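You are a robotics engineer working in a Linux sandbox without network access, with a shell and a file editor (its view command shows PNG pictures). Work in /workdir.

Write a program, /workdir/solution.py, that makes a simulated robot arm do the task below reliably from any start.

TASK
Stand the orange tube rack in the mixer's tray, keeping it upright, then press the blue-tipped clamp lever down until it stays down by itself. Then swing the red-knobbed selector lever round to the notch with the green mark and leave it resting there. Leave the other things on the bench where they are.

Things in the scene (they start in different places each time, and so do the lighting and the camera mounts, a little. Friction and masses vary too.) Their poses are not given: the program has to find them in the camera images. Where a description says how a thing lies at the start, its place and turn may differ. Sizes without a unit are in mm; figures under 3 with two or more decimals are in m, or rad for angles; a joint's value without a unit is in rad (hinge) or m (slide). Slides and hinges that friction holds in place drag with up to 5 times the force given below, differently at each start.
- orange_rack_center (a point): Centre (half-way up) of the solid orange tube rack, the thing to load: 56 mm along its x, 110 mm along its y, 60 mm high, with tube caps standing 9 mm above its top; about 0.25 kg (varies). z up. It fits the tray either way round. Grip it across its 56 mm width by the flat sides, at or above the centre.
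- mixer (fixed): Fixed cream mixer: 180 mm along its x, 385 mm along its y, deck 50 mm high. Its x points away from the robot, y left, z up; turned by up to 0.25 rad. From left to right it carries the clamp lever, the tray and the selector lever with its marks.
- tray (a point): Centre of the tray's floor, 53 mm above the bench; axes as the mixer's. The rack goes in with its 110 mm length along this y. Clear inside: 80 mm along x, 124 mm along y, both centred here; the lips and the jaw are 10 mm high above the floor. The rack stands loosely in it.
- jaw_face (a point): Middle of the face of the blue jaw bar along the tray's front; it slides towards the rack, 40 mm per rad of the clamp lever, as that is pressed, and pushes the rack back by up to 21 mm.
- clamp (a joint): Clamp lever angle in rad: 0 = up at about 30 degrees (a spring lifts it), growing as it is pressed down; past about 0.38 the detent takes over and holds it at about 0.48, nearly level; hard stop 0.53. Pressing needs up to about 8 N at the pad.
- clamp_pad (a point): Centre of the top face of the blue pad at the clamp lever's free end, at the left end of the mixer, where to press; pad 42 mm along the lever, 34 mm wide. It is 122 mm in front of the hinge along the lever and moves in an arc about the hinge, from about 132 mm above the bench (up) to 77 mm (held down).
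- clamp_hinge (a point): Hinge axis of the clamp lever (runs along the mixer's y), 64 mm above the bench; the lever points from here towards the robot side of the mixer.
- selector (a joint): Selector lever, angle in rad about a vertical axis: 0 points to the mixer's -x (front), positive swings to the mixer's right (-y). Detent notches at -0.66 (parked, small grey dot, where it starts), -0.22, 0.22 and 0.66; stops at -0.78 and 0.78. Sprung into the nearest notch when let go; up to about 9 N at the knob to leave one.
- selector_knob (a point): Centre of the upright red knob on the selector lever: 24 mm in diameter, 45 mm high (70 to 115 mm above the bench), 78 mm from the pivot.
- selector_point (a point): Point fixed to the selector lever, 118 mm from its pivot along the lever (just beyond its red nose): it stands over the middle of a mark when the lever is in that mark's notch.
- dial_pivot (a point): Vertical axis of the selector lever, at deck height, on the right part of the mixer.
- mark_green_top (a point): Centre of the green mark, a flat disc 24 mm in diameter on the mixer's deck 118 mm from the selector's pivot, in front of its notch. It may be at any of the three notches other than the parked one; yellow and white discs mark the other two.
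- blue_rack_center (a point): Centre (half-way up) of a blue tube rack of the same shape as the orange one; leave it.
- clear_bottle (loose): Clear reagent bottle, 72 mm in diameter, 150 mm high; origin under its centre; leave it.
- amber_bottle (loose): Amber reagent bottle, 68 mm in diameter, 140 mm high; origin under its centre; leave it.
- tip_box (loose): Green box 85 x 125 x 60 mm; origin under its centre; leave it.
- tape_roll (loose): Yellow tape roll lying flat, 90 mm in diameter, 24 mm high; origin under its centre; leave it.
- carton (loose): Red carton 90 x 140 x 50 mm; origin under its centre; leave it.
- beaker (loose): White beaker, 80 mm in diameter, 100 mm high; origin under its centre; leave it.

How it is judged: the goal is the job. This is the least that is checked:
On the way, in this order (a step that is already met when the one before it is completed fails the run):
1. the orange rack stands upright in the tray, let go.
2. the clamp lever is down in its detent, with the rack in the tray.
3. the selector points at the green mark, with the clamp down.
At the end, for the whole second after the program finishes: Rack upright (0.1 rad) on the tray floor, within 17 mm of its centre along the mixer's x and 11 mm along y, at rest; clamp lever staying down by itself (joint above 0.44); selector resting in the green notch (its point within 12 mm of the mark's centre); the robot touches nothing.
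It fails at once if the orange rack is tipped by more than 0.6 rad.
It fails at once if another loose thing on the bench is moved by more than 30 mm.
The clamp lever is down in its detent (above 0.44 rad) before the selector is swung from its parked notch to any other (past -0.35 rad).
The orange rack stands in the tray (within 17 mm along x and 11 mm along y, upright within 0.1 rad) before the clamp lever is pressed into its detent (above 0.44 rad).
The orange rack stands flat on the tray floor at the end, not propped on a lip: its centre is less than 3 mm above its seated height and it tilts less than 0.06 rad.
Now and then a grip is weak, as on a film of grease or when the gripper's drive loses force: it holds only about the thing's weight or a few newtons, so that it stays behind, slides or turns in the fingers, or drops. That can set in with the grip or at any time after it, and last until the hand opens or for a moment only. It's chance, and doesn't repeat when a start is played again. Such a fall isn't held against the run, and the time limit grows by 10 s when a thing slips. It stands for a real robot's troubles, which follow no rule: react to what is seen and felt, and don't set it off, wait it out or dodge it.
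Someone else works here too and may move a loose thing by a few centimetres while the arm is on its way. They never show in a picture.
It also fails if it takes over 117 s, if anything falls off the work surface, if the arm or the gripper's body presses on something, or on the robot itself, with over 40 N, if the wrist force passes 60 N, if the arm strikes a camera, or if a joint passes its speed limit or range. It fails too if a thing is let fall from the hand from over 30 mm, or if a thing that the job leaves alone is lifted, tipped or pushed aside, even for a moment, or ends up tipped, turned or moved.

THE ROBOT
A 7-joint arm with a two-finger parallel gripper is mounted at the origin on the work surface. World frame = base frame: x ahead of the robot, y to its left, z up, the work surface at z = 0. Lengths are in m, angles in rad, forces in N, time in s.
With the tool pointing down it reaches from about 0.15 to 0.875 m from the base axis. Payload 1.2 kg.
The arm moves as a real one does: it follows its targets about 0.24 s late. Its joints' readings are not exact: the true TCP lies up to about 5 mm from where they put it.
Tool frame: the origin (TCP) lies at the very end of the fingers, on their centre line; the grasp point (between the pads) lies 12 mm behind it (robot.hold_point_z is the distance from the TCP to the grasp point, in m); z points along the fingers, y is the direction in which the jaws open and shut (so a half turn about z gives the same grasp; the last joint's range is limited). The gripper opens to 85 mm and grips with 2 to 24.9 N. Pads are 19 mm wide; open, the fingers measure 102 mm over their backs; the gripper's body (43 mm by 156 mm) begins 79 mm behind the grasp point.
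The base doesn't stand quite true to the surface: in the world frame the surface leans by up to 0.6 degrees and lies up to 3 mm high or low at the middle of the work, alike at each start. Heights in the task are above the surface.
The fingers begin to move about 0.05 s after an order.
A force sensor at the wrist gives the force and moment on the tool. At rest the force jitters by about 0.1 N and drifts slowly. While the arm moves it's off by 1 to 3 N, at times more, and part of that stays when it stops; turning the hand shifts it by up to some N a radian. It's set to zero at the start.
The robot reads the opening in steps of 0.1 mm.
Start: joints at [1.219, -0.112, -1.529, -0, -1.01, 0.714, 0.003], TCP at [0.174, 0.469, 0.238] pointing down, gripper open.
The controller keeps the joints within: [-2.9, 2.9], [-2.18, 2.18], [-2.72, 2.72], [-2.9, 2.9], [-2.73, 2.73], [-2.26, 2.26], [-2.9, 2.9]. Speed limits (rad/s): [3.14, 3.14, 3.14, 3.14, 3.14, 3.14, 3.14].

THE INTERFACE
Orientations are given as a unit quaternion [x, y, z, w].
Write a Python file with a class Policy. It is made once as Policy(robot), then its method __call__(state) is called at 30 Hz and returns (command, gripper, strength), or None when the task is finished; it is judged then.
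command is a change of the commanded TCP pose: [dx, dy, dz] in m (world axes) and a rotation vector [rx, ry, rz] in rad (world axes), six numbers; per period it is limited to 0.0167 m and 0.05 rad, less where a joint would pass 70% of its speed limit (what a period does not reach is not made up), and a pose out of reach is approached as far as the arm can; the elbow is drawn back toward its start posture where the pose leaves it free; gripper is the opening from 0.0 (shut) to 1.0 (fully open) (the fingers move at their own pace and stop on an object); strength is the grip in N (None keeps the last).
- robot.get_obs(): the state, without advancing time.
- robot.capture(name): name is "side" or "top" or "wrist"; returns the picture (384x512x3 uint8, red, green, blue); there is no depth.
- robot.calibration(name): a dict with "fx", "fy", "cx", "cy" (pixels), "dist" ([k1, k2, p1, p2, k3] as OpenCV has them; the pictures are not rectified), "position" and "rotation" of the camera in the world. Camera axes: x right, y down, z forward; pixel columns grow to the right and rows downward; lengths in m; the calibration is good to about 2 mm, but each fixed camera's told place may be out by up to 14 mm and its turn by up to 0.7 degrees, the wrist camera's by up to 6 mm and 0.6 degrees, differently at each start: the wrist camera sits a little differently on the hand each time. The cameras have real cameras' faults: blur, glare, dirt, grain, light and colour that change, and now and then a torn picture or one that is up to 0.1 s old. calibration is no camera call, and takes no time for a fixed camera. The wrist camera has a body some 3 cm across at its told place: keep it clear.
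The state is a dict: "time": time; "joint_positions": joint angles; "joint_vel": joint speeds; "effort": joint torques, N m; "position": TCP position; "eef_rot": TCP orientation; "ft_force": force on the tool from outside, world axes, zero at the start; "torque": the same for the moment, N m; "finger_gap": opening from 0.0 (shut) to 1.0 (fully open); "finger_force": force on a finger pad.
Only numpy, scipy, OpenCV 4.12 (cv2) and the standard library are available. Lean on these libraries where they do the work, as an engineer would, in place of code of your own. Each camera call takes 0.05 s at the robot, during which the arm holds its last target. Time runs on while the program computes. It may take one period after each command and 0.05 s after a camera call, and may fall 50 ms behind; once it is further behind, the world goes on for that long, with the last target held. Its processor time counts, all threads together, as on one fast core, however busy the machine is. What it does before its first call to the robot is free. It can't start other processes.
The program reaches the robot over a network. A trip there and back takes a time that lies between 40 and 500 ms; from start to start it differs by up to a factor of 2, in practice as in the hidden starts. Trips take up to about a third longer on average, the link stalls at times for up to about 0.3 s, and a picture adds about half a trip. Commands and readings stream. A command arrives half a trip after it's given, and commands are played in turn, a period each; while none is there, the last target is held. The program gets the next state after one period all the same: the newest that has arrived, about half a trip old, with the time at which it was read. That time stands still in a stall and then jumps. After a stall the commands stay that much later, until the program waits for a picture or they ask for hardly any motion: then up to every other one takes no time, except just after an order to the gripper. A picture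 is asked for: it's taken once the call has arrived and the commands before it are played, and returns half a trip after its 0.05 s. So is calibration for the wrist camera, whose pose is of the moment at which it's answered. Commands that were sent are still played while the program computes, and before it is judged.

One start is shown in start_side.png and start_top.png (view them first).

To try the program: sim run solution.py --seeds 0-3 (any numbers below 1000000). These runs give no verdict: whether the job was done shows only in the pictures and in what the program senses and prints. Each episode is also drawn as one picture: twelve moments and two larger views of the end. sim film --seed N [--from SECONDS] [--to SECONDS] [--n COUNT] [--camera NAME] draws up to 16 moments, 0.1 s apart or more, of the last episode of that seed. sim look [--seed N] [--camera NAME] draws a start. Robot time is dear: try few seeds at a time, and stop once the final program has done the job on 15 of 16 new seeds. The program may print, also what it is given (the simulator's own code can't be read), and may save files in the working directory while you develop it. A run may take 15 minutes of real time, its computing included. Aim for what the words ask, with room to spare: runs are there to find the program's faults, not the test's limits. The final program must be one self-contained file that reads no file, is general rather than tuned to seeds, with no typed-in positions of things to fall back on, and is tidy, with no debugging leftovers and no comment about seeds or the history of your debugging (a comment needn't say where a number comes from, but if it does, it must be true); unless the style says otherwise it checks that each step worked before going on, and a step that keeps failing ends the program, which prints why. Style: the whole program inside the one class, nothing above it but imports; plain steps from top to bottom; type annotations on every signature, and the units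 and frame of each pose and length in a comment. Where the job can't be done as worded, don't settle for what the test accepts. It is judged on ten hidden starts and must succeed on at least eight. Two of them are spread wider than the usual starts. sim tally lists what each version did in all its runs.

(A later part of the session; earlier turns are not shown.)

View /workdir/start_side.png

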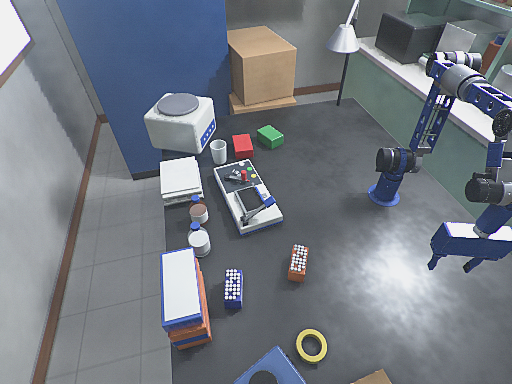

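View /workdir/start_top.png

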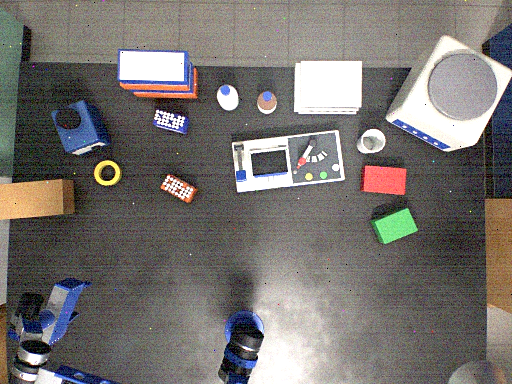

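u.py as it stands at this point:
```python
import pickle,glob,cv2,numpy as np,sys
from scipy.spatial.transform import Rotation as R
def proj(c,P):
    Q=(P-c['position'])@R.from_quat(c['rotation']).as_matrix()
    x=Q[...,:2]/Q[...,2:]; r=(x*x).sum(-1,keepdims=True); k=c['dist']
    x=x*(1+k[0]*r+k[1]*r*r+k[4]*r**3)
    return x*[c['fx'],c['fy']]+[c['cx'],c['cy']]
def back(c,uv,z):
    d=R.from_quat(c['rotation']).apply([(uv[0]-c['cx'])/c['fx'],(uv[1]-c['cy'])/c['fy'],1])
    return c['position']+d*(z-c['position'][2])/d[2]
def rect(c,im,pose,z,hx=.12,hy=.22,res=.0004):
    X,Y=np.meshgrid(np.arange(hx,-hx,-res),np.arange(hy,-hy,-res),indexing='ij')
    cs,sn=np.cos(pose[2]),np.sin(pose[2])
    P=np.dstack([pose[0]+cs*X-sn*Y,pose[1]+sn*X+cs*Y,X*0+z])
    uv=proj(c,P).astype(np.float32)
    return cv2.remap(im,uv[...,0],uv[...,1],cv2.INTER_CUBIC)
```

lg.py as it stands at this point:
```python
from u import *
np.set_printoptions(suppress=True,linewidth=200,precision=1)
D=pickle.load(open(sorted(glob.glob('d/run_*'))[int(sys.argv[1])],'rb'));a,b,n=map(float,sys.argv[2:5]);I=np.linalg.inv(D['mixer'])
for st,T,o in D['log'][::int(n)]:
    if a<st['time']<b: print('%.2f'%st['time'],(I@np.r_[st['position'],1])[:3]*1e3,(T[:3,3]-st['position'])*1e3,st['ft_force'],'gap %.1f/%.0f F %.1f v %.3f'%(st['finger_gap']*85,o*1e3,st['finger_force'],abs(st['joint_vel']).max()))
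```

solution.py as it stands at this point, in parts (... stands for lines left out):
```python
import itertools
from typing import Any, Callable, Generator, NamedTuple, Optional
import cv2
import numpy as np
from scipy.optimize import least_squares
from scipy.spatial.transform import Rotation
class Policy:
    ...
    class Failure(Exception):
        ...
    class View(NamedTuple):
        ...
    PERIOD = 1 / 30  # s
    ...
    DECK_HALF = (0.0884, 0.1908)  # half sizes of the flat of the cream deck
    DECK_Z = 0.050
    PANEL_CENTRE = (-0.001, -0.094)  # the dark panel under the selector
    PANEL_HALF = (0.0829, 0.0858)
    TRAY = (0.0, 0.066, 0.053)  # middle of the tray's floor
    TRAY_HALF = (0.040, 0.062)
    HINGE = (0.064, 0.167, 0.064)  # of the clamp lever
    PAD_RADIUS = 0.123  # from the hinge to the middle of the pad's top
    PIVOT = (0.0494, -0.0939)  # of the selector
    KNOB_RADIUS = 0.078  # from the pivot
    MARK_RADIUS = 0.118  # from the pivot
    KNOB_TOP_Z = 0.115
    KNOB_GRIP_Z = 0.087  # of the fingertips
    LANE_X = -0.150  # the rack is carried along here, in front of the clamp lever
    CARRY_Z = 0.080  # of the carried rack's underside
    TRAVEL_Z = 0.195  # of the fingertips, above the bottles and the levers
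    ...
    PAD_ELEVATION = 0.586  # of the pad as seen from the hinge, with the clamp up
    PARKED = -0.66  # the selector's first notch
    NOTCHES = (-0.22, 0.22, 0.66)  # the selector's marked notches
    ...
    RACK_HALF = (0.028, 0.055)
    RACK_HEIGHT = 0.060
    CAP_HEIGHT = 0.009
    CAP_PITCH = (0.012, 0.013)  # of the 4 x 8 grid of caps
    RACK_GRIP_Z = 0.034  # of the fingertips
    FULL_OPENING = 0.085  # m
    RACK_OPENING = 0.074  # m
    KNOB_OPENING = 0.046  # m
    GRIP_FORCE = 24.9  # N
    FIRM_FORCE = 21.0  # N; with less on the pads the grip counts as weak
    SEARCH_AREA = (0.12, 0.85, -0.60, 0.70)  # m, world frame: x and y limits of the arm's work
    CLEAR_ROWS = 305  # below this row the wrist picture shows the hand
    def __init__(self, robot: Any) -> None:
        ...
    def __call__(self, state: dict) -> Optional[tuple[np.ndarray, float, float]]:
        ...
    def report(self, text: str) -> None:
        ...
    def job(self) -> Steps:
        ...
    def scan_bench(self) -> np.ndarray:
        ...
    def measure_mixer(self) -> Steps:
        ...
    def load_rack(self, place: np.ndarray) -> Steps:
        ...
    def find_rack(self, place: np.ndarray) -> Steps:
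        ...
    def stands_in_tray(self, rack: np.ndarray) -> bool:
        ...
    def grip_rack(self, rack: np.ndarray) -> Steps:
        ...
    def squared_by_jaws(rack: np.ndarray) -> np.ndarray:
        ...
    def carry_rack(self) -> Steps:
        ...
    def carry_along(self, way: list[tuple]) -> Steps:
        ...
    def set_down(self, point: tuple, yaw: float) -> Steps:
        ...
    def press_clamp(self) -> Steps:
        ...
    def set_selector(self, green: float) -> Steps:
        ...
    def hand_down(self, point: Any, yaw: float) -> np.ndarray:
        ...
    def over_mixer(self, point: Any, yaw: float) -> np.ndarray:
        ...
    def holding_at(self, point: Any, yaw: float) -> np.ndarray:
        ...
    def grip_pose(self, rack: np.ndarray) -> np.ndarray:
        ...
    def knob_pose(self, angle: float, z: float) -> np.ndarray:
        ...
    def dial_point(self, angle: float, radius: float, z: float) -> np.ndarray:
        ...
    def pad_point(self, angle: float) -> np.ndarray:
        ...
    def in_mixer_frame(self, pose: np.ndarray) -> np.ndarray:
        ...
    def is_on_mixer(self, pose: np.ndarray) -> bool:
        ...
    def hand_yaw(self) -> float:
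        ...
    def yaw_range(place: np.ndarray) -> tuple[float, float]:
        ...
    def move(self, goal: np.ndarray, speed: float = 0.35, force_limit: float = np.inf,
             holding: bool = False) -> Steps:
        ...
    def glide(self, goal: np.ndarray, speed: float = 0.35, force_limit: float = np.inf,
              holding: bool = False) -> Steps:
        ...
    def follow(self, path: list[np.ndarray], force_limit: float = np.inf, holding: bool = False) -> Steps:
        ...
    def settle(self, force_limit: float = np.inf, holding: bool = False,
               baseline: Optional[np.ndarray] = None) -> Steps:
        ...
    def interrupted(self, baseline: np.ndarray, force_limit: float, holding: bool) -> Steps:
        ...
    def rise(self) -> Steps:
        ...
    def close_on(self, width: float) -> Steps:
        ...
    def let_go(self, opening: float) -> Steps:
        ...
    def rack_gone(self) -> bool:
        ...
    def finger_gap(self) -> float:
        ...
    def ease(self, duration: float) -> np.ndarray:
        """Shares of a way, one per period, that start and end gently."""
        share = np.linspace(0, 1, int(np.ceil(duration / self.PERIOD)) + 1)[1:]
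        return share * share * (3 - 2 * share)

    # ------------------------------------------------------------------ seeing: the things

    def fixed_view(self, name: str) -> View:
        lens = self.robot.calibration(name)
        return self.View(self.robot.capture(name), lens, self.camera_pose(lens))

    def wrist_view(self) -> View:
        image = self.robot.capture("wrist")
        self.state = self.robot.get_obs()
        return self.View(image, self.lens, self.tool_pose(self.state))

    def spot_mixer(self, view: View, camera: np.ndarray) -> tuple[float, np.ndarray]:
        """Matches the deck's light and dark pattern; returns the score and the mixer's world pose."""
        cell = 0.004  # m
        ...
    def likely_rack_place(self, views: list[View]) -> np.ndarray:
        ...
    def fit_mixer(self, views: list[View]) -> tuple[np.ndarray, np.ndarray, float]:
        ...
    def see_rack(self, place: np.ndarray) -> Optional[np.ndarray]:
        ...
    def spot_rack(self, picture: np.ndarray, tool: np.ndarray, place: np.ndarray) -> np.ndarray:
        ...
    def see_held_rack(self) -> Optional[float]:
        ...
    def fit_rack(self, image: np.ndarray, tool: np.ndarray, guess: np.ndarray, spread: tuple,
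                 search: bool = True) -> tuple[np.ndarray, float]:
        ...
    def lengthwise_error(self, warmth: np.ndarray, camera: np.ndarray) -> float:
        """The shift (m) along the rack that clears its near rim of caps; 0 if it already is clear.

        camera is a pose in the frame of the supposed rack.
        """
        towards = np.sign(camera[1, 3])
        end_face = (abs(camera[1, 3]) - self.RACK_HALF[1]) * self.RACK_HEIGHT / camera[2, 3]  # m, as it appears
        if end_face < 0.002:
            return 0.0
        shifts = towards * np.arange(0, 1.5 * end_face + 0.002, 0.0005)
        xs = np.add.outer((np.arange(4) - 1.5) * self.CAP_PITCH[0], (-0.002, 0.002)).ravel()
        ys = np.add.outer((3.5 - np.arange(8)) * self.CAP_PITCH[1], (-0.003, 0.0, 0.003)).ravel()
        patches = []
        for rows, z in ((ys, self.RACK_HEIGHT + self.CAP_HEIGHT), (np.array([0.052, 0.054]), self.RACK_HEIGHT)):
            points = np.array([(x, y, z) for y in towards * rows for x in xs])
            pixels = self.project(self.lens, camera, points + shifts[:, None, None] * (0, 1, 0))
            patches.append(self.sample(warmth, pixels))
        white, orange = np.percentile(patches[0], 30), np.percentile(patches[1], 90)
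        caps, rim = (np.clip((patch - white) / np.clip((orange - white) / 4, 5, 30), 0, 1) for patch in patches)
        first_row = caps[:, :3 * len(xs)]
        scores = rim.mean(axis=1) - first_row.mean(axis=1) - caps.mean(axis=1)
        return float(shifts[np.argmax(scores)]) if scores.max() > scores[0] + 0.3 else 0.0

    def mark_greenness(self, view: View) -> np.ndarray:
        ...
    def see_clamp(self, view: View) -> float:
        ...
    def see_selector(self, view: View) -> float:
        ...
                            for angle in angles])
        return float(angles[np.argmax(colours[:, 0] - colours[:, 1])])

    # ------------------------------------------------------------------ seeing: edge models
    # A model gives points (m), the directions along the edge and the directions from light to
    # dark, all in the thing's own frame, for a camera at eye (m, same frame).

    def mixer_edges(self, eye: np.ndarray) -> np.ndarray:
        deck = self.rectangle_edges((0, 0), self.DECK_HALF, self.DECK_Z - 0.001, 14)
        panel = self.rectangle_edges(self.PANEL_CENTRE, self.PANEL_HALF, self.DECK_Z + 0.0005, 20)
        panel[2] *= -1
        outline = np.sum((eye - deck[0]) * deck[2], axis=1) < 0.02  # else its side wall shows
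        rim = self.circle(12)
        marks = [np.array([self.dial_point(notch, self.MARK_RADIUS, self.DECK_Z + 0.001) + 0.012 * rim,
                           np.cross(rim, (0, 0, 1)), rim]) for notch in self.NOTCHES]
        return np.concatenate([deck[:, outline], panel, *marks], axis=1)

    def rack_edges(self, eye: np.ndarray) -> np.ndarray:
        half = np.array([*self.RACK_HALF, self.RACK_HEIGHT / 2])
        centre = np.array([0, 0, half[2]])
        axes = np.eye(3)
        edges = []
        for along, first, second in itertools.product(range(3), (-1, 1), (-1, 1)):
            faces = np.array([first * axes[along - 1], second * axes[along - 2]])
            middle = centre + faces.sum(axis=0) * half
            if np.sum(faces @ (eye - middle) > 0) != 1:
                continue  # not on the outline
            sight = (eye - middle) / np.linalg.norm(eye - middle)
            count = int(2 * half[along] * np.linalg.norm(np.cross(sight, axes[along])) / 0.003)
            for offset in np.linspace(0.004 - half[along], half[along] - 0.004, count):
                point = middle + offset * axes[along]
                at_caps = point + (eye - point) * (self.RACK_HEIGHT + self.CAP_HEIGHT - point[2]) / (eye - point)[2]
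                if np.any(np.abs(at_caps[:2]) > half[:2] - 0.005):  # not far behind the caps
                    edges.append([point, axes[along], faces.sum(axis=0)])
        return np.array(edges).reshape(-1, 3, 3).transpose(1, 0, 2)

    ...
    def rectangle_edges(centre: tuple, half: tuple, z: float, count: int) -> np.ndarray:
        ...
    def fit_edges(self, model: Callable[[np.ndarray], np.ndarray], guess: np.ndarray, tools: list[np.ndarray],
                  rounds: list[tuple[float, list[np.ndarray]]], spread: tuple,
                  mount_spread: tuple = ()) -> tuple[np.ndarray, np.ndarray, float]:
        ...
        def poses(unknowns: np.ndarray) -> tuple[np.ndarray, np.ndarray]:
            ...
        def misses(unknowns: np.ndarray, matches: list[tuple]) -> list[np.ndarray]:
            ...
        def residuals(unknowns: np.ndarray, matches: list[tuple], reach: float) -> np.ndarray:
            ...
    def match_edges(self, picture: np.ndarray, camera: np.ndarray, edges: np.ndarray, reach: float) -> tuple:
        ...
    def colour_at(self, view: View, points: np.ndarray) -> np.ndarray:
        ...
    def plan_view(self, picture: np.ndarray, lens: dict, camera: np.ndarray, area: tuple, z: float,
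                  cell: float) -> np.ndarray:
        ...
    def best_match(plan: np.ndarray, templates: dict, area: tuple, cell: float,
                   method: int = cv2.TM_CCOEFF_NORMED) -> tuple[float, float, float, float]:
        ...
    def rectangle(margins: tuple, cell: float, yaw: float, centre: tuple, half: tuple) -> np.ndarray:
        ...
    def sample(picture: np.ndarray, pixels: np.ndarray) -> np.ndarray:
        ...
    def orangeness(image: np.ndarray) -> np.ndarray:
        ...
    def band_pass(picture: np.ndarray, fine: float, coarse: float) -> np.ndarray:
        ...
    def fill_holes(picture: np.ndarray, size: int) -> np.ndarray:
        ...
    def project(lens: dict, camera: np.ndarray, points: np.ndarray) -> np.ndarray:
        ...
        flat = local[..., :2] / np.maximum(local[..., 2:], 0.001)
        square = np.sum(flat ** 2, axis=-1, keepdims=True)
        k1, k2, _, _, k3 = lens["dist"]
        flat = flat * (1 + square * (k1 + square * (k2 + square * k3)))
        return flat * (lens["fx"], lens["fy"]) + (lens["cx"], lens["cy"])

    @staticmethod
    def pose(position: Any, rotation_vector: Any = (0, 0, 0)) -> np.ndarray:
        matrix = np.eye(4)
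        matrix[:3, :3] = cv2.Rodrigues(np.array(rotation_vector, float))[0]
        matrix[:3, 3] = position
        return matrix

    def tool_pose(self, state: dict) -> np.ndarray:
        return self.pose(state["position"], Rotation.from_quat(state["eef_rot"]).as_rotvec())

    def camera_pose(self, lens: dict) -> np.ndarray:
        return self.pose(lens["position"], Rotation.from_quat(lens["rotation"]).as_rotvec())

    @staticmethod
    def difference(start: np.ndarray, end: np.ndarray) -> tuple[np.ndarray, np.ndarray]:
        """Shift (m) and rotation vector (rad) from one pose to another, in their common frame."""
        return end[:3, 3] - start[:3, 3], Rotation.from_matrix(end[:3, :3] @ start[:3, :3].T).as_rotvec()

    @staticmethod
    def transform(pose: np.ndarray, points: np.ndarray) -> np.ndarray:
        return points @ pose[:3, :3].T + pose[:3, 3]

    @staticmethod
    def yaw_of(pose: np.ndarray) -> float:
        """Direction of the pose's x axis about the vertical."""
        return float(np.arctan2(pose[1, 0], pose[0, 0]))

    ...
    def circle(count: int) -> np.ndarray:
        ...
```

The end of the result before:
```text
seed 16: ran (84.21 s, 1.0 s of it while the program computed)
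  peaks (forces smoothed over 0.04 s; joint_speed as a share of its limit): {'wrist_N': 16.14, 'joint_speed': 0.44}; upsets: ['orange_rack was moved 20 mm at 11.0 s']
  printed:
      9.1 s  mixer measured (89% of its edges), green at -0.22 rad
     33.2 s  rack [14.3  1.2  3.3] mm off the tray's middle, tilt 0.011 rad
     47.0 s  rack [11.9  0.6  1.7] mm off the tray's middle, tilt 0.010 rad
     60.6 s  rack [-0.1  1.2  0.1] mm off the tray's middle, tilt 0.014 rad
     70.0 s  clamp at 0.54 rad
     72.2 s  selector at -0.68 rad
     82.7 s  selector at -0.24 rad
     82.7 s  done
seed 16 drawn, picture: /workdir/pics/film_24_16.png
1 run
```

```bash
cd /workdir; python3 - <<'E'
from u import *
np.set_printoptions(suppress=True,linewidth=200,precision=1)
D=pickle.load(open(sorted(glob.glob('d/run_*'))[-1],'rb'))
def v6(M): return np.r_[M[:3,3],M[2,0],M[2,1]]*1e3
for t,im,tool,g,sp,r in D['fits']:
    if 30<t<60:
        I=np.eye(4) if np.allclose(tool,np.eye(4)) else np.linalg.inv(D['mixer'])
        print('%.1f'%t,sp[2:5],v6(I@g),v6(I@r[0]),round(r[1],2))
E
python3 lg.py -1 37.5 46 9
```

```text
33.2 (0.002, 0.02, 0.02) [15.2 66.2 53.5 -1.8 -7.2] [14.3 67.2 56.3 -5.6  9.2] 0.84
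35.2 (0.002, 0.02, 0.02) [16.  71.4 53.5 -1.8 -7.2] [13.7 68.1 52.3  8.3 -5.2] 0.89
39.0 (0.02, 0.002, 0.002) [ 0.3  0.  33.4  0.  -1.6] [ 1.4  2.  34.5  0.  -1.3] 0.8
41.0 (0.02, 0.002, 0.002) [ 1.4  2.  34.5  0.  -1.3] [ 1.2  2.1 34.3 -0.1 -1.1] 0.72
41.0 (0.02, 0.002, 0.002) [ 1.4  2.  34.5  0.  -1.3] [ 1.7  1.7 36.3  0.1 -1.4] 0.71
41.0 (0.02, 0.15, 0.1) [ 1.4  2.  34.5  0.  -1.3] [  0.8  -4.7  33.  125.8  22.6] 0.75
47.0 (0.002, 0.02, 0.02) [12.2 66.3 53.5 -1.8 -7.2] [11.9 66.6 54.7 -5.3 -8. ] 0.96
49.0 (0.002, 0.02, 0.02) [11.4 72.6 53.5 -1.8 -7.2] [ 11.8  68.   51.9   0.3 -15.5] 0.94
52.7 (0.02, 0.002, 0.002) [ 0.3  0.  33.3  0.   8.3] [ 1.7 -0.2 35.9  0.   9.2] 0.99
54.9 (0.02, 0.002, 0.002) [ 1.7 -0.2 35.9  0.   9.2] [ 1.6 -0.3 36.  -0.4  9.4] 0.94
37.69 [14.  68.2 86.4] [-0.1 -0.3 -0.1] [0.9 0.2 0.2] gap 74.0/0 F 0.0 v 0.007
38.07 [14.  68.2 85.8] [-0.1 -0.3  0.6] [ 0.9 -0.2  0. ] gap 74.0/0 F 0.0 v 0.001
38.36 [16.4 68.1 85.8] [-2.4 -0.   0.6] [ 1.4  0.1 -1.2] gap 61.8/0 F 23.1 v 0.025
39.34 [14.1 68.3 85.6] [-0.1 -0.1 26.4] [ 2. -0. -1.] gap 61.8/0 F 23.1 v 0.001
39.59 [12.9 68.4 85.6] [-11.   -0.1  28.9] [ 2.  -0.  -0.9] gap 61.8/0 F 23.1 v 0.040
39.90 [ 13.2  68.4 103.6] [-11.3  -0.2  11. ] [ 1.3 -0.1 -2.9] gap 61.8/0 F 22.9 v 0.093
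40.23 [  5.3  68.3 115.7] [-3.5 -0.9 -1.2] [ 0.7  0.3 -2.8] gap 61.8/0 F 22.9 v 0.052
41.23 [  1.9  67.4 113.8] [ 0.  -0.4 -4.1] [ 1.  -0.1 -3. ] gap 61.8/0 F 22.9 v 0.001
41.55 [  1.9  67.4 113.8] [  0.1  -0.6 -11.5] [ 1.   0.2 -3. ] gap 61.8/0 F 22.9 v 0.001
41.84 [  1.9  67.5 108.4] [ 0.1 -0.6 -6.1] [ 0.6  0.1 -3.4] gap 61.8/0 F 22.9 v 0.051
42.15 [  2.   67.3 102.6] [-0.  -0.3 -1.1] [ 1.   0.1 -2.8] gap 61.8/0 F 22.9 v 0.010
42.46 [  2.1  67.3 101.8] [-0.1 -0.4 -5.9] [ 0.8 -0.1 -3. ] gap 61.8/0 F 22.9 v 0.002
42.72 [  2.1  67.3 100.8] [ -0.1  -0.4 -12. ] [ 1.  -0.1 -2.6] gap 61.8/0 F 22.9 v 0.013
43.06 [ 2.  67.3 94.9] [-0.  -0.4 -9.5] [ 0.9 -0.  -2.7] gap 61.8/0 F 22.9 v 0.032
43.28 [ 2.  67.3 89.8] [-0.  -0.4 -4.5] [ 0.9  0.5 -2.9] gap 61.8/0 F 22.9 v 0.028
43.59 [ 2.  67.3 85.7] [-0.  -0.4 -0.4] [ 0.8  0.2 -1.8] gap 61.8/74 F 22.9 v 0.003
43.89 [ 2.  67.3 85.6] [-0.  -0.4 -0.3] [0.2 0.6 0.5] gap 61.8/74 F 22.9 v 0.003
44.26 [ 3.9 67.1 84.8] [-1.9  0.   3.7] [ 0.7 -0.5 -0.1] gap 73.7/74 F 0.0 v 0.039
44.51 [ 3.8 67.1 84.7] [-1.7 -0.  63.9] [0.4 0.3 0.1] gap 74.0/74 F 0.0 v 0.020
44.62 [ 4.3 67.1 84.8] [ -2.2   0.1 110.7] [0.6 0.1 0.2] gap 74.0/74 F 0.0 v 0.006
45.08 [  1.7  67.  118.6] [ -2.9 -38.8  76.9] [ 0.5  0.5 -0.6] gap 74.0/74 F 0.0 v 0.184
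45.39 [  2.1  66.7 160.8] [ -5.1 -59.7  34.7] [ 0.4 -0.2 -0.9] gap 74.0/74 F 0.0 v 0.294
45.68 [  2.1  60.6 190.7] [ -4.7 -53.9   4.8] [ 0.6  0.8 -0. ] gap 74.0/74 F 0.0 v 0.164
```

```bash
cd /workdir; python3 - <<'E'
s=open('solution.py').read()
def rep(a,b):
    global s
    assert a in s,a
    s=s.replace(a,b)
rep('''    def fixed_view(self, name: str) -> View:
''','''    def fixed_view(self, name: str) -> View:
        """A picture from the top or the side camera."""
''')
rep('''    def wrist_view(self) -> View:
''','''    def wrist_view(self) -> View:
        """A picture from the wrist camera; the arm must be at rest."""
''')
rep('''    def pose(position: Any, rotation_vector: Any = (0, 0, 0)) -> np.ndarray:
''','''    def pose(position: Any, rotation_vector: Any = (0, 0, 0)) -> np.ndarray:
        """The pose with this position (m) and rotation vector (rad), in the frame they are given in."""
''')
rep('''    def tool_pose(self, state: dict) -> np.ndarray:
''','''    def tool_pose(self, state: dict) -> np.ndarray:
        """The measured tool pose, world frame."""
''')
rep('''    def camera_pose(self, lens: dict) -> np.ndarray:
''','''    def camera_pose(self, lens: dict) -> np.ndarray:
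        """The camera pose of a calibration, world frame."""
''')
rep('''    def transform(pose: np.ndarray, points: np.ndarray) -> np.ndarray:
''','''    def transform(pose: np.ndarray, points: np.ndarray) -> np.ndarray:
        """Points (m) taken from the pose's own frame to the frame the pose is given in."""
''')
rep('''    def mixer_edges(self, eye: np.ndarray) -> np.ndarray:
''','''    def mixer_edges(self, eye: np.ndarray) -> np.ndarray:
        """The deck's outline, the dark panel and the three marks, mixer frame."""
''')
rep('''    def rack_edges(self, eye: np.ndarray) -> np.ndarray:
''','''    def rack_edges(self, eye: np.ndarray) -> np.ndarray:
        """The outline of the rack's body, rack frame."""
''')
rep('''        patches = []
        for rows, z in ((ys, self.RACK_HEIGHT + self.CAP_HEIGHT), (np.array([0.052, 0.054]), self.RACK_HEIGHT)):
''','''        rim_ys = self.RACK_HALF[1] - np.array([0.003, 0.001])  # xs, ys and rim_ys: m, rack frame
        patches = []
        for rows, z in ((ys, self.RACK_HEIGHT + self.CAP_HEIGHT), (rim_ys, self.RACK_HEIGHT)):
''')
open('solution.py','w').write(s)
E
sed -n 345,800p solution.py; sim run solution.py --seeds 1000-1007 | grep -v "printed"
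```

```text
        return self.hand_down(point, yaw)

    def knob_pose(self, angle: float, z: float) -> np.ndarray:
        """World pose of the tool on the knob's axis at height z (m, mixer frame), jaws along its arc."""
        return self.over_mixer(self.dial_point(angle, self.KNOB_RADIUS, z), angle)

    def dial_point(self, angle: float, radius: float, z: float) -> np.ndarray:
        """The point (m, mixer frame) at a selector angle, radius from the pivot and height z."""
        return np.array([self.PIVOT[0] - radius * np.cos(angle), self.PIVOT[1] - radius * np.sin(angle), z])

    def pad_point(self, angle: float) -> np.ndarray:
        """The middle of the pad's top (m, mixer frame) at a clamp angle."""
        elevation = self.PAD_ELEVATION - angle
        return self.HINGE + self.PAD_RADIUS * np.array([-np.cos(elevation), 0.0, np.sin(elevation)])

    def in_mixer_frame(self, pose: np.ndarray) -> np.ndarray:
        """The position (m, mixer frame) of a world pose."""
        return (np.linalg.inv(self.mixer) @ pose)[:3, 3]

    def is_on_mixer(self, pose: np.ndarray) -> bool:
        """Whether this world pose is over the deck."""
        return bool(np.all(np.abs(self.in_mixer_frame(pose)[:2]) < self.DECK_HALF))

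    def hand_yaw(self) -> float:
        """The hand's commanded yaw, world frame, within half a turn of the middle of yaw_range."""
        middle = np.mean(self.yaw_range(self.target[:3, 3]))
        return float(middle + (self.yaw_of(self.target) - middle) % (2 * np.pi) - np.pi)

    @staticmethod
    def yaw_range(place: np.ndarray) -> tuple[float, float]:
        """The half turn of hand yaws used at place (m, world frame); it keeps the last joint off its limits."""
        lowest = float(np.arctan2(place[1], place[0])) - 0.8
        return lowest, lowest + np.pi

    # ------------------------------------------------------------------ motion

    def move(self, goal: np.ndarray, speed: float = 0.35, force_limit: float = np.inf,
             holding: bool = False) -> Steps:
        """Goes to goal (tool pose, world frame) and comes to rest; returns whether undisturbed."""
        baseline = self.state["ft_force"]
        if (yield from self.glide(goal, speed, force_limit, holding)):
            return (yield from self.settle(force_limit, holding, baseline))
        yield from self.settle()
        return False

    def glide(self, goal: np.ndarray, speed: float = 0.35, force_limit: float = np.inf,
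              holding: bool = False) -> Steps:
        """Commands a straight line to goal (tool pose, world frame) at up to speed (m/s)."""
        shift, turn = self.difference(self.target, goal)
        duration = 1.5 * max(np.linalg.norm(shift) / speed, np.linalg.norm(turn) / 1.3)
        duration = max(duration, 2.0 * np.linalg.norm(shift) ** 0.5, self.PERIOD)
        path = []
        for share in self.ease(duration):
            step = self.pose((0, 0, 0), share * turn) @ self.target
            step[:3, 3] = self.target[:3, 3] + share * shift
            path.append(step)
        return (yield from self.follow(path, force_limit, holding))

    def follow(self, path: list[np.ndarray], force_limit: float = np.inf, holding: bool = False) -> Steps:
        """Commands one tool pose (world frame) per period; returns whether it got to the end."""
        baseline = self.state["ft_force"]
        for step in path:
            if (yield from self.interrupted(baseline, force_limit, holding)):
                return False
            command = np.concatenate(self.difference(self.target, step))
            self.target = step
            yield command
        return True

    def settle(self, force_limit: float = np.inf, holding: bool = False,
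               baseline: Optional[np.ndarray] = None) -> Steps:
        """Waits until the readings show the arm at rest; returns whether undisturbed."""
        baseline = self.state["ft_force"] if baseline is None else baseline
        began = self.state["time"]
        while True:
            if (yield from self.interrupted(baseline, force_limit, holding)):
                return False
            yield np.zeros(6)
            waited = self.state["time"] - began
            shift, turn = self.difference(self.target, self.tool_pose(self.state))
            arrived = np.linalg.norm(shift) < 0.004 and np.linalg.norm(turn) < 0.02
            still = np.abs(self.state["joint_vel"]).max() < 0.02
            if (arrived and still and waited > 0.45) or (still and waited > 1.4) or waited > 2.5:
                break
        error = np.linalg.norm(shift) + 0.1 * np.linalg.norm(turn)  # m, a hand's length from the fingertips
        if force_limit == np.inf and error > (0.005 if holding else 0.002):
            self.target = self.tool_pose(self.state)  # the controller does not make up what it cut short
        return True

    def interrupted(self, baseline: np.ndarray, force_limit: float, holding: bool) -> Steps:
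        """Whether the rack is gone, or the force is force_limit (N) off its baseline.

        In the second case it takes back the commands that have run ahead of the arm.
        """
        if holding and self.rack_gone():
            return True
        if np.linalg.norm(self.state["ft_force"] - baseline) < force_limit:
            return False
        excess = self.tool_pose(self.state)[:3, 3] - self.target[:3, 3]
        count = int(np.linalg.norm(excess) / 0.006) + 1
        self.target = self.pose(excess) @ self.target
        for _ in range(count):
            yield np.concatenate([excess / count, np.zeros(3)])
        return True

    def rise(self) -> Steps:
        """Goes straight up to travel height."""
        yield from self.glide(self.pose((0, 0, self.mixer[2, 3] + self.TRAVEL_Z - self.target[2, 3])) @ self.target)

    def close_on(self, width: float) -> Steps:
        """Shuts the fingers; returns whether they firmly hold something this wide (m), even if it leans."""
        self.opening = 0.0
        deadline = self.state["time"] + 2.0
        firm = 0
        while firm < 4 and self.state["time"] < deadline:
            yield np.zeros(6)
            gripping = -0.003 < self.finger_gap() - width < 0.009 and self.state["finger_force"] > self.FIRM_FORCE
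            firm = firm + 1 if gripping else 0
        return firm >= 4

    def let_go(self, opening: float) -> Steps:
        """Opens the fingers to opening (m) and lifts them away."""
        self.opening = opening
        deadline = self.state["time"] + 2.0
        while self.finger_gap() < opening - 0.004 and self.state["time"] < deadline:
            yield np.zeros(6)
        yield from self.rise()

    def rack_gone(self) -> bool:
        """Whether the fingers have shut further than the rack's sides would let them."""
        return self.finger_gap() < 2 * self.RACK_HALF[0] - 0.004

    def finger_gap(self) -> float:
        """The measured opening, m."""
        return self.state["finger_gap"] * self.FULL_OPENING

    def ease(self, duration: float) -> np.ndarray:
        """Shares of a way, one per period, that start and end gently."""
        share = np.linspace(0, 1, int(np.ceil(duration / self.PERIOD)) + 1)[1:]
        return share * share * (3 - 2 * share)

    # ------------------------------------------------------------------ seeing: the things

    def fixed_view(self, name: str) -> View:
        """A picture from the top or the side camera."""
        lens = self.robot.calibration(name)
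        return self.View(self.robot.capture(name), lens, self.camera_pose(lens))

    def wrist_view(self) -> View:
        """A picture from the wrist camera; the arm must be at rest."""
        image = self.robot.capture("wrist")
        self.state = self.robot.get_obs()
        return self.View(image, self.lens, self.tool_pose(self.state))

    def spot_mixer(self, view: View, camera: np.ndarray) -> tuple[float, np.ndarray]:
        """Matches the deck's light and dark pattern; returns the score and the mixer's world pose."""
        cell = 0.004  # m
        plan = self.plan_view(view.image.mean(axis=2), view.lens, camera, self.SEARCH_AREA, self.DECK_Z, cell)
        templates = {}
        for yaw in np.arange(-0.44, 0.45, 0.04):
            deck, panel, tray = (self.rectangle((30, 55), cell, yaw, centre, half) for centre, half in (
                ((0, 0), self.DECK_HALF), (self.PANEL_CENTRE, self.PANEL_HALF), (self.TRAY[:2], self.TRAY_HALF)))
            templates[yaw] = self.band_pass(deck - panel - tray, 0.8, 8)
        score, x, y, yaw = self.best_match(self.band_pass(plan, 0.5, 8), templates, self.SEARCH_AREA, cell)
        return score, self.pose((x, y, 0), (0, 0, yaw))

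    def likely_rack_place(self, views: list[View]) -> np.ndarray:
        """The place (m, world frame) of the best rack-sized, speckled orange patch in fixed views."""
        cell = 0.004  # m
        ring = cv2.circle(np.zeros((51, 51), np.uint8), (25, 25), 25, 1)
        score = 0
        for view in views:
            plan = self.plan_view(view.image, view.lens, view.pose, self.SEARCH_AREA, self.RACK_HEIGHT, cell)
            orange = cv2.GaussianBlur(self.orangeness(cv2.GaussianBlur(plan, (0, 0), 1)), (0, 0), 5)
            caps = cv2.GaussianBlur(np.abs(self.band_pass(plan[..., 2], 0.3, 1.5)), (0, 0), 5)
            score = score + np.maximum(orange - cv2.dilate(orange, ring), 0) * caps
        column, row = cv2.minMaxLoc(score)[3]
        return np.array([self.SEARCH_AREA[0] + row * cell, self.SEARCH_AREA[2] + column * cell, 0.0])

    def fit_mixer(self, views: list[View]) -> tuple[np.ndarray, np.ndarray, float]:
        """Returns the mixer's world pose, the camera's mount and the share of edges that agree."""
        pictures = [cv2.GaussianBlur(view.image[..., 1].astype(np.float32), (0, 0), 0.7) for view in views]
        rounds = [(reach, pictures) for reach in (13, 10, 6, 3, 2)]
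        return self.fit_edges(self.mixer_edges, self.mixer, [view.pose for view in views], rounds,
                              spread=(0.05, 0.05, 0.01, 0.005, 0.005, 0.1),
                              mount_spread=(0.004, 0.004, 0.001, 0.006, 0.006, 0.006))

    def see_rack(self, place: np.ndarray) -> Optional[np.ndarray]:
        """The world pose of the rack standing near place (m, world frame), or None."""
        for _ in range(2):
            view = self.wrist_view()
            image = cv2.GaussianBlur(view.image.astype(np.float32), (0, 0), 0.7)
            orange = self.orangeness(image)
            # Where red clips, orange turns to yellow and then to white.
            bleached = np.maximum(orange, (image[..., 0] > 245) * (image[..., 0] - image[..., 2] + 10))
            fits = []
            for picture in (orange, bleached):
                guess = self.spot_rack(picture, view.pose, place)
                lift, tilt = (0.002, 0.02) if self.is_on_mixer(guess) else (0.001, 0.003)  # m, rad
                fits.append(self.fit_rack(view.image, view.pose, guess, (0.03, 0.03, lift, tilt, tilt, 0.3)))
                if fits[-1][1] > 0.8:
                    break
            rack, support = fits[0] if fits[0][1] >= fits[-1][1] else fits[-1]
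            if support > 0.6:
                return rack
        return None

    def spot_rack(self, picture: np.ndarray, tool: np.ndarray, place: np.ndarray) -> np.ndarray:
        """Rough world pose of the brightest rack-shaped patch near place (m) in a wrist picture."""
        cell = 0.002  # m
        area = (place[0] - 0.19, place[0] + 0.19, place[1] - 0.19, place[1] + 0.19)
        templates = {yaw: self.rectangle((38, 38), cell, yaw, (0, 0), self.RACK_HALF)
                     for yaw in np.arange(0, np.pi, np.pi / 30)}
        rack = self.pose(place)
        for _ in range(2):  # again if it turns out to stand on the other level
            raised = self.is_on_mixer(rack)
            z = self.mixer[2, 3] + self.TRAY[2] * raised
            plan = self.plan_view(picture[:self.CLEAR_ROWS], self.lens, tool @ self.mount, area,
                                  z + self.RACK_HEIGHT, cell)
            _, x, y, yaw = self.best_match(self.fill_holes(np.sqrt(plan), 15), templates, area, cell, cv2.TM_CCOEFF)
            rack = self.pose((x, y, z), (0, 0, yaw))
            if self.is_on_mixer(rack) == raised:
                break
        return rack

    def see_held_rack(self) -> Optional[float]:
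        """Updates the rack's pose in the hand; returns how far (m) its ends have slipped, or None."""
        ends = np.array([[0, -self.RACK_HALF[1], 0], [0, self.RACK_HALF[1], 0]])  # m, rack frame
        slid = (0.003, 0.02, 0.02, 0.002, 0.002, 0.01)  # m and rad, rack frame
        turned = (0.005, 0.02, 0.02, 0.15, 0.1, 0.01)
        for _ in range(2):
            image = self.wrist_view().image
            held, support = self.fit_rack(image, np.eye(4), self.held, slid, search=False)
            for spread in (slid, turned):  # a bigger change is believed only if it fits clearly better
                if support < 0.8:
                    other, other_support = self.fit_rack(image, np.eye(4), self.held, spread)
                    if other_support > support + 0.1:
                        held, support = other, other_support
            if support > 0.55:
                slip = np.linalg.norm(self.transform(held, ends) - self.transform(self.held, ends), axis=1).max()
                self.held = held
                return float(slip)
        self.report("cannot make out the rack in the hand")
        return None

    def fit_rack(self, image: np.ndarray, tool: np.ndarray, guess: np.ndarray, spread: tuple,
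                 search: bool = True) -> tuple[np.ndarray, float]:
        """Fits the rack's outline, within a few pixels of the guess unless told to search.

        The poses share a frame; spread as for fit_edges. Returns the rack's pose and the share
        of its outline that agrees.
        """
        red, _, blue = cv2.split(cv2.GaussianBlur(image.astype(np.float32), (0, 0), 0.7))
        warmth = np.maximum(red - blue, 0)
        camera = tool @ self.mount
        distance = np.linalg.norm(camera[:3, 3] - self.transform(guess, np.array([0, 0, self.RACK_HEIGHT])))
        cap_size = int(0.022 * self.lens["fx"] / distance) | 1  # pixels, generously
        solid = self.fill_holes(warmth, cap_size)
        shadeless = self.fill_holes(np.minimum(200 * warmth / (red + 30), 90), cap_size)
        reaches = (14, 8, 4) if search else (3,)  # pixels
        fine = [(2, [solid])] * 2
        rack, _, support = self.fit_edges(self.rack_edges, guess, [tool],
                                          [(reach, [shadeless]) for reach in reaches] + fine, spread)
        if support < 0.7:  # it may be bleached by glare, and then stands out by its brightness
            rounds = [(reach, [solid + red / 2]) for reach in (*reaches, 2)]
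            bleached, _, bleached_support = self.fit_edges(self.rack_edges, guess, [tool], rounds, spread)
            if bleached_support > max(support, 0.7):
< truncated lines 268-289 >
...3, 0.0, 0.003)).ravel()
        rim_ys = self.RACK_HALF[1] - np.array([0.003, 0.001])  # xs, ys and rim_ys: m, rack frame
        patches = []
        for rows, z in ((ys, self.RACK_HEIGHT + self.CAP_HEIGHT), (rim_ys, self.RACK_HEIGHT)):
            points = np.array([(x, y, z) for y in towards * rows for x in xs])
            pixels = self.project(self.lens, camera, points + shifts[:, None, None] * (0, 1, 0))
            patches.append(self.sample(warmth, pixels))
        white, orange = np.percentile(patches[0], 30), np.percentile(patches[1], 90)
        caps, rim = (np.clip((patch - white) / np.clip((orange - white) / 4, 5, 30), 0, 1) for patch in patches)
        first_row = caps[:, :3 * len(xs)]
        scores = rim.mean(axis=1) - first_row.mean(axis=1) - caps.mean(axis=1)
        return float(shifts[np.argmax(scores)]) if scores.max() > scores[0] + 0.3 else 0.0

    def mark_greenness(self, view: View) -> np.ndarray:
        """How green each of the three marks is, in grey levels."""
        colours = np.array([self.colour_at(view, self.dial_point(notch, self.MARK_RADIUS, self.DECK_Z)
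                                           + 0.007 * self.circle(12)) for notch in self.NOTCHES])
        return colours[:, 1] - np.maximum(colours[:, 0], colours[:, 2])

    def see_clamp(self, view: View) -> float:
        """The clamp angle (rad) at which the pad's outline best divides blue from not blue."""
        angles = np.arange(-0.06, 0.6, 0.01)
        scores = []
        for angle in angles:
            pad = self.pose(self.pad_point(angle), (0, 0.52 - angle, 0))  # mixer frame
            points, _, outward = self.rectangle_edges((0, 0), (0.021, 0.017), 0.0, 8)
            red, _, blue = (self.colour_at(view, self.transform(pad, points - 0.003 * outward))
                            - self.colour_at(view, self.transform(pad, points + 0.004 * outward)))
            scores.append(blue - red)
        return float(angles[np.argmax(scores)])

    def see_selector(self, view: View) -> float:
        """The selector angle (rad) at which the knob best covers red."""
        angles = np.arange(-0.8, 0.8, 0.01)
        knob = np.vstack([radius * self.circle(16) + (0, 0, z)  # m, from the middle of its top
                          for radius in (0.008, 0.012) for z in (0.0, -0.02, -0.04)])
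        colours = np.array([self.colour_at(view, self.dial_point(angle, self.KNOB_RADIUS, self.KNOB_TOP_Z) + knob)
                            for angle in angles])
        return float(angles[np.argmax(colours[:, 0] - colours[:, 1])])

    # ------------------------------------------------------------------ seeing: edge models
    # A model gives points (m), the directions along the edge and the directions from light to
    # dark, all in the thing's own frame, for a camera at eye (m, same frame).

    def mixer_edges(self, eye: np.ndarray) -> np.ndarray:
        """The deck's outline, the dark panel and the three marks, mixer frame."""
        deck = self.rectangle_edges((0, 0), self.DECK_HALF, self.DECK_Z - 0.001, 14)
        panel = self.rectangle_edges(self.PANEL_CENTRE, self.PANEL_HALF, self.DECK_Z + 0.0005, 20)
        panel[2] *= -1
        outline = np.sum((eye - deck[0]) * deck[2], axis=1) < 0.02  # else its side wall shows
        rim = self.circle(12)
        marks = [np.array([self.dial_point(notch, self.MARK_RADIUS, self.DECK_Z + 0.001) + 0.012 * rim,
                           np.cross(rim, (0, 0, 1)), rim]) for notch in self.NOTCHES]
        return np.concatenate([deck[:, outline], panel, *marks], axis=1)

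    def rack_edges(self, eye: np.ndarray) -> np.ndarray:
        """The outline of the rack's body, rack frame."""
        half = np.array([*self.RACK_HALF, self.RACK_HEIGHT / 2])
        centre = np.array([0, 0, half[2]])
        axes = np.eye(3)
        edges = []
        for along, first, second in itertools.product(range(3), (-1, 1), (-1, 1)):
            faces = np.array([first * axes[along - 1], second * axes[along - 2]])
            middle = centre + faces.sum(axis=0) * half
            if np.sum(faces @ (eye - middle) > 0) != 1:
                continue  # not on the outline
            sight = (eye - middle) / np.linalg.norm(eye - middle)
            count = int(2 * half[along] * np.linalg.norm(np.cross(sight, axes[along])) / 0.003)
            for offset in np.linspace(0.004 - half[along], half[along] - 0.004, count):
                point = middle + offset * axes[along]
                at_caps = point + (eye - point) * (self.RACK_HEIGHT + self.CAP_HEIGHT - point[2]) / (eye - point)[2]
                if np.any(np.abs(at_caps[:2]) > half[:2] - 0.005):  # not far behind the caps
                    edges.append([point, axes[along], faces.sum(axis=0)])
        return np.array(edges).reshape(-1, 3, 3).transpose(1, 0, 2)

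    @staticmethod
    def rectangle_edges(centre: tuple, half: tuple, z: float, count: int) -> np.ndarray:
        """Edge model of a level rectangle (m), light inside, with count points a side."""
        edges = []
        for outward in np.array([[1, 0, 0], [0, 1, 0], [-1, 0, 0], [0, -1, 0]]):
            along = np.cross(outward, (0, 0, 1))
            edges += [[(*centre, z) + (outward + share * along) * (*half, 0), along, outward]
                      for share in np.linspace(-0.86, 0.86, count)]
        return np.array(edges).transpose(1, 0, 2)

    def fit_edges(self, model: Callable[[np.ndarray], np.ndarray], guess: np.ndarray, tools: list[np.ndarray],
                  rounds: list[tuple[float, list[np.ndarray]]], spread: tuple,
                  mount_spread: tuple = ()) -> tuple[np.ndarray, np.ndarray, float]:
        """Fits a thing's pose, and optionally the camera's mount, to edges in wrist pictures.

        guess and tools are poses in one frame. Each round gives a search reach (pixels) and a
        one-channel picture per tool pose. The spreads are the expected errors (3 in m, 3 in rad)
        in the thing's and the camera's own frames. Returns the pose, the mount and the share
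        of the edge points that agree in the worst picture.
        """
        scale = np.array([0.5, *spread, *mount_spread])  # first: pixels by which light spills over edges

        def poses(unknowns: np.ndarray) -> tuple[np.ndarray, np.ndarray]:
            values = unknowns * scale
            mount = self.mount @ self.pose(values[7:10], values[10:]) if mount_spread else self.mount
            return guess @ self.pose(values[1:4], values[4:7]), mount

        def misses(unknowns: np.ndarray, matches: list[tuple]) -> list[np.ndarray]:
            thing, mount = poses(unknowns)
            to_thing = np.linalg.inv(thing)
            return [np.sum((self.project(self.lens, to_thing @ tool @ mount, points) - pixels) * normals, axis=1)
                    + unknowns[0] * scale[0] for tool, (points, pixels, normals, _) in zip(tools, matches)]

        def residuals(unknowns: np.ndarray, matches: list[tuple], reach: float) -> np.ndarray:
            miss = np.concatenate(misses(unknowns, matches)) * 4 / reach
            return np.concatenate([np.sign(miss) * np.sqrt(np.log1p(miss ** 2)), unknowns])

        unknowns = np.zeros(len(scale))
        for reach, pictures in rounds:
            thing, mount = poses(unknowns)
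            cameras = [np.linalg.inv(thing) @ tool @ mount for tool in tools]
            matches = [self.match_edges(picture, camera, model(camera[:3, 3]), reach)
                       for picture, camera in zip(pictures, cameras)]
            if min(len(match[0]) for match in matches) < 20:
                return guess, self.mount, 0.0
            unknowns = least_squares(residuals, unknowns, args=(matches, reach), max_nfev=8).x
        support = min(np.sum(np.abs(miss) < 1.2) / in_view
                      for miss, (*_, in_view) in zip(misses(unknowns, matches), matches))
        return *poses(unknowns), float(support)

    def match_edges(self, picture: np.ndarray, camera: np.ndarray, edges: np.ndarray, reach: float) -> tuple:
        """Looks up to reach (pixels) across each model edge for the steepest fall in the picture.

        camera is a pose in the model's frame. Returns the matched model points, their pixels,
        the edge normals in the picture, and the number of points that were in view.
        """
        points, along, outward = edges
        pixels = self.project(self.lens, camera, points)
        in_view = np.all((pixels > 3) & (pixels < (picture.shape[1] - 4, self.CLEAR_ROWS)), axis=1)
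        if not in_view.any():
            return (), (), (), 0
        normals = (self.project(self.lens, camera, points + 0.001 * along) - pixels)[:, ::-1] * (1, -1)
        side = np.sum((self.project(self.lens, camera, points + 0.001 * outward) - pixels) * normals, axis=1)
        normals *= (np.sign(side) / np.linalg.norm(normals, axis=1))[:, None]
        offsets = np.arange(-reach - 0.5, reach + 0.6, 0.25)
        profiles = self.sample(picture, pixels[:, None] + offsets[:, None] * normals[:, None])
        falls = profiles[:, :-4] - profiles[:, 4:]
        best, strength = falls.argmax(axis=1), falls.max(axis=1)
        clear = strength > max(3.0, 0.15 * np.percentile(strength[in_view], 75))
        found = in_view & clear & (best > 0) & (best < falls.shape[1] - 1)
        pixels = pixels + offsets[best + 2, None] * normals
        return points[found], pixels[found], normals[found], int(in_view.sum())

    # ------------------------------------------------------------------ seeing: picture helpers

    def colour_at(self, view: View, points: np.ndarray) -> np.ndarray:
        """Mean RGB of a wrist view at points (m, mixer frame)."""
        pixels = self.project(view.lens, np.linalg.inv(self.mixer) @ view.pose @ self.mount, points)
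        return self.sample(view.image, pixels[None])[0].mean(axis=0)

    def plan_view(self, picture: np.ndarray, lens: dict, camera: np.ndarray, area: tuple, z: float,
                  cell: float) -> np.ndarray:
        """The picture laid on the level z over area (m, world frame); rows follow x, columns y."""
        x, y = np.meshgrid(np.arange(*area[:2], cell), np.arange(*area[2:], cell), indexing="ij")
        pixels = self.project(lens, camera, np.dstack([x, y, np.full_like(x, z)]))
        return self.sample(picture.astype(np.float32), pixels)

    @staticmethod
    def best_match(plan: np.ndarray, templates: dict, area: tuple, cell: float,
                   method: int = cv2.TM_CCOEFF_NORMED) -> tuple[float, float, float, float]:
        """Score, x, y (m, world frame) and yaw of the best of the templates, keyed by yaw, in a plan view."""
        results = []
        for yaw, template in templates.items():
seed 1000: ran (56.79 s, 0.53 s of it while the program computed)
  peaks (forces smoothed over 0.04 s; joint_speed as a share of its limit): {'wrist_N': 8.59, 'joint_speed': 0.45}; upsets: ['orange_rack was moved 30 mm at 10.8 s']
      7.9 s  mixer measured (97% of its edges), green at 0.66 rad
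     33.2 s  rack [-0.7  2.8 -2.2] mm off the tray's middle, tilt 0.017 rad
     42.0 s  clamp at 0.51 rad
     44.1 s  selector at -0.68 rad
     55.4 s  selector at 0.68 rad
     55.4 s  done
seed 1001: ran (58.96 s, 0.39 s of it while the program computed)
  peaks (forces smoothed over 0.04 s; joint_speed as a share of its limit): {'wrist_N': 6.29, 'joint_speed': 0.43}; upsets: ['orange_rack was moved 31 mm at 11.9 s']
      9.0 s  mixer measured (95% of its edges), green at 0.66 rad
     34.4 s  rack [-1.7  1.  -2.3] mm off the tray's middle, tilt 0.018 rad
     43.7 s  clamp at 0.55 rad
     45.8 s  selector at -0.69 rad
     57.5 s  selector at 0.68 rad
     57.5 s  done
seed 1002: ran (53.18 s, 0.35 s of it while the program computed)
  peaks (forces smoothed over 0.04 s; joint_speed as a share of its limit): {'wrist_N': 6.21, 'joint_speed': 0.44}
      8.2 s  mixer measured (95% of its edges), green at 0.22 rad
     29.4 s  rack [ 0.5  0.4 -0.3] mm off the tray's middle, tilt 0.023 rad
     38.7 s  clamp at 0.47 rad
     41.1 s  selector at -0.68 rad
     51.7 s  selector at 0.26 rad
     51.7 s  done
seed 1003: ran (52.99 s, 0.4 s of it while the program computed)
  peaks (forces smoothed over 0.04 s; joint_speed as a share of its limit): {'wrist_N': 6.63, 'joint_speed': 0.44}; upsets: ['orange_rack was moved 34 mm at 9.8 s']
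      8.0 s  mixer measured (95% of its edges), green at 0.22 rad
     30.7 s  rack [-3.3 -0.  -2.1] mm off the tray's middle, tilt 0.018 rad
     39.5 s  clamp at 0.52 rad
     41.5 s  selector at -0.66 rad
     51.6 s  selector at 0.23 rad
     51.6 s  done
seed 1004: ran (55.03 s, 0.71 s of it while the program computed)
  peaks (forces smoothed over 0.04 s; joint_speed as a share of its limit): {'wrist_N': 6.07, 'joint_speed': 0.43}; upsets: ['orange_rack was moved 32 mm at 11.1 s']
      8.4 s  mixer measured (68% of its edges), green at -0.22 rad
     32.6 s  rack [-1.3  2.7 -1.8] mm off the tray's middle, tilt 0.016 rad
     41.7 s  clamp at 0.53 rad
     43.8 s  selector at -0.68 rad
     53.6 s  selector at -0.23 rad
     53.6 s  done
seed 1005: ran (54.72 s, 0.39 s of it while the program computed)
  peaks (forces smoothed over 0.04 s; joint_speed as a share of its limit): {'wrist_N': 6.94, 'joint_speed': 0.44}
      8.0 s  mixer measured (97% of its edges), green at 0.66 rad
     30.1 s  rack [ 0.2  0.1 -1.6] mm off the tray's middle, tilt 0.023 rad
     39.5 s  clamp at 0.48 rad
     41.5 s  selector at -0.69 rad
     53.3 s  selector at 0.70 rad
     53.3 s  done
seed 1006: ran (53.15 s, 0.51 s of it while the program computed)
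  peaks (forces smoothed over 0.04 s; joint_speed as a share of its limit): {'wrist_N': 7.97, 'joint_speed': 0.44}; upsets: ['orange_rack was moved 27 mm at 10.4 s']
      8.4 s  mixer measured (96% of its edges), green at 0.22 rad
     30.2 s  rack [-0.7  0.2 -1.7] mm off the tray's middle, tilt 0.011 rad
     39.4 s  clamp at 0.55 rad
     41.4 s  selector at -0.68 rad
     51.7 s  selector at 0.24 rad
     51.7 s  done
seed 1007: ran (48.19 s, 0.47 s of it while the program computed)
  peaks (forces smoothed over 0.04 s; joint_speed as a share of its limit): {'wrist_N': 6.35, 'joint_speed': 0.45}; upsets: ['orange_rack was moved 19 mm at 1.9 s']
      7.1 s  mixer measured (98% of its edges), green at -0.22 rad
     27.0 s  rack [ 1.   1.3 -1.3] mm off the tray's middle, tilt 0.026 rad
     35.8 s  clamp at 0.54 rad
     37.6 s  selector at -0.67 rad
     46.8 s  selector at -0.23 rad
     46.8 s  done
seed 1000 drawn, picture: /workdir/pics/film_32_1000.png
seed 1001 drawn, picture: /workdir/pics/film_32_1001.png
seed 1002 drawn, picture: /workdir/pics/film_32_1002.png
seed 1003 drawn, picture: /workdir/pics/film_32_1003.png
seed 1004 drawn, picture: /workdir/pics/film_32_1004.png
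seed 1005 drawn, picture: /workdir/pics/film_32_1005.png
seed 1006 drawn, picture: /workdir/pics/film_32_1006.png
seed 1007 drawn, picture: /workdir/pics/film_32_1007.png
8 run
```

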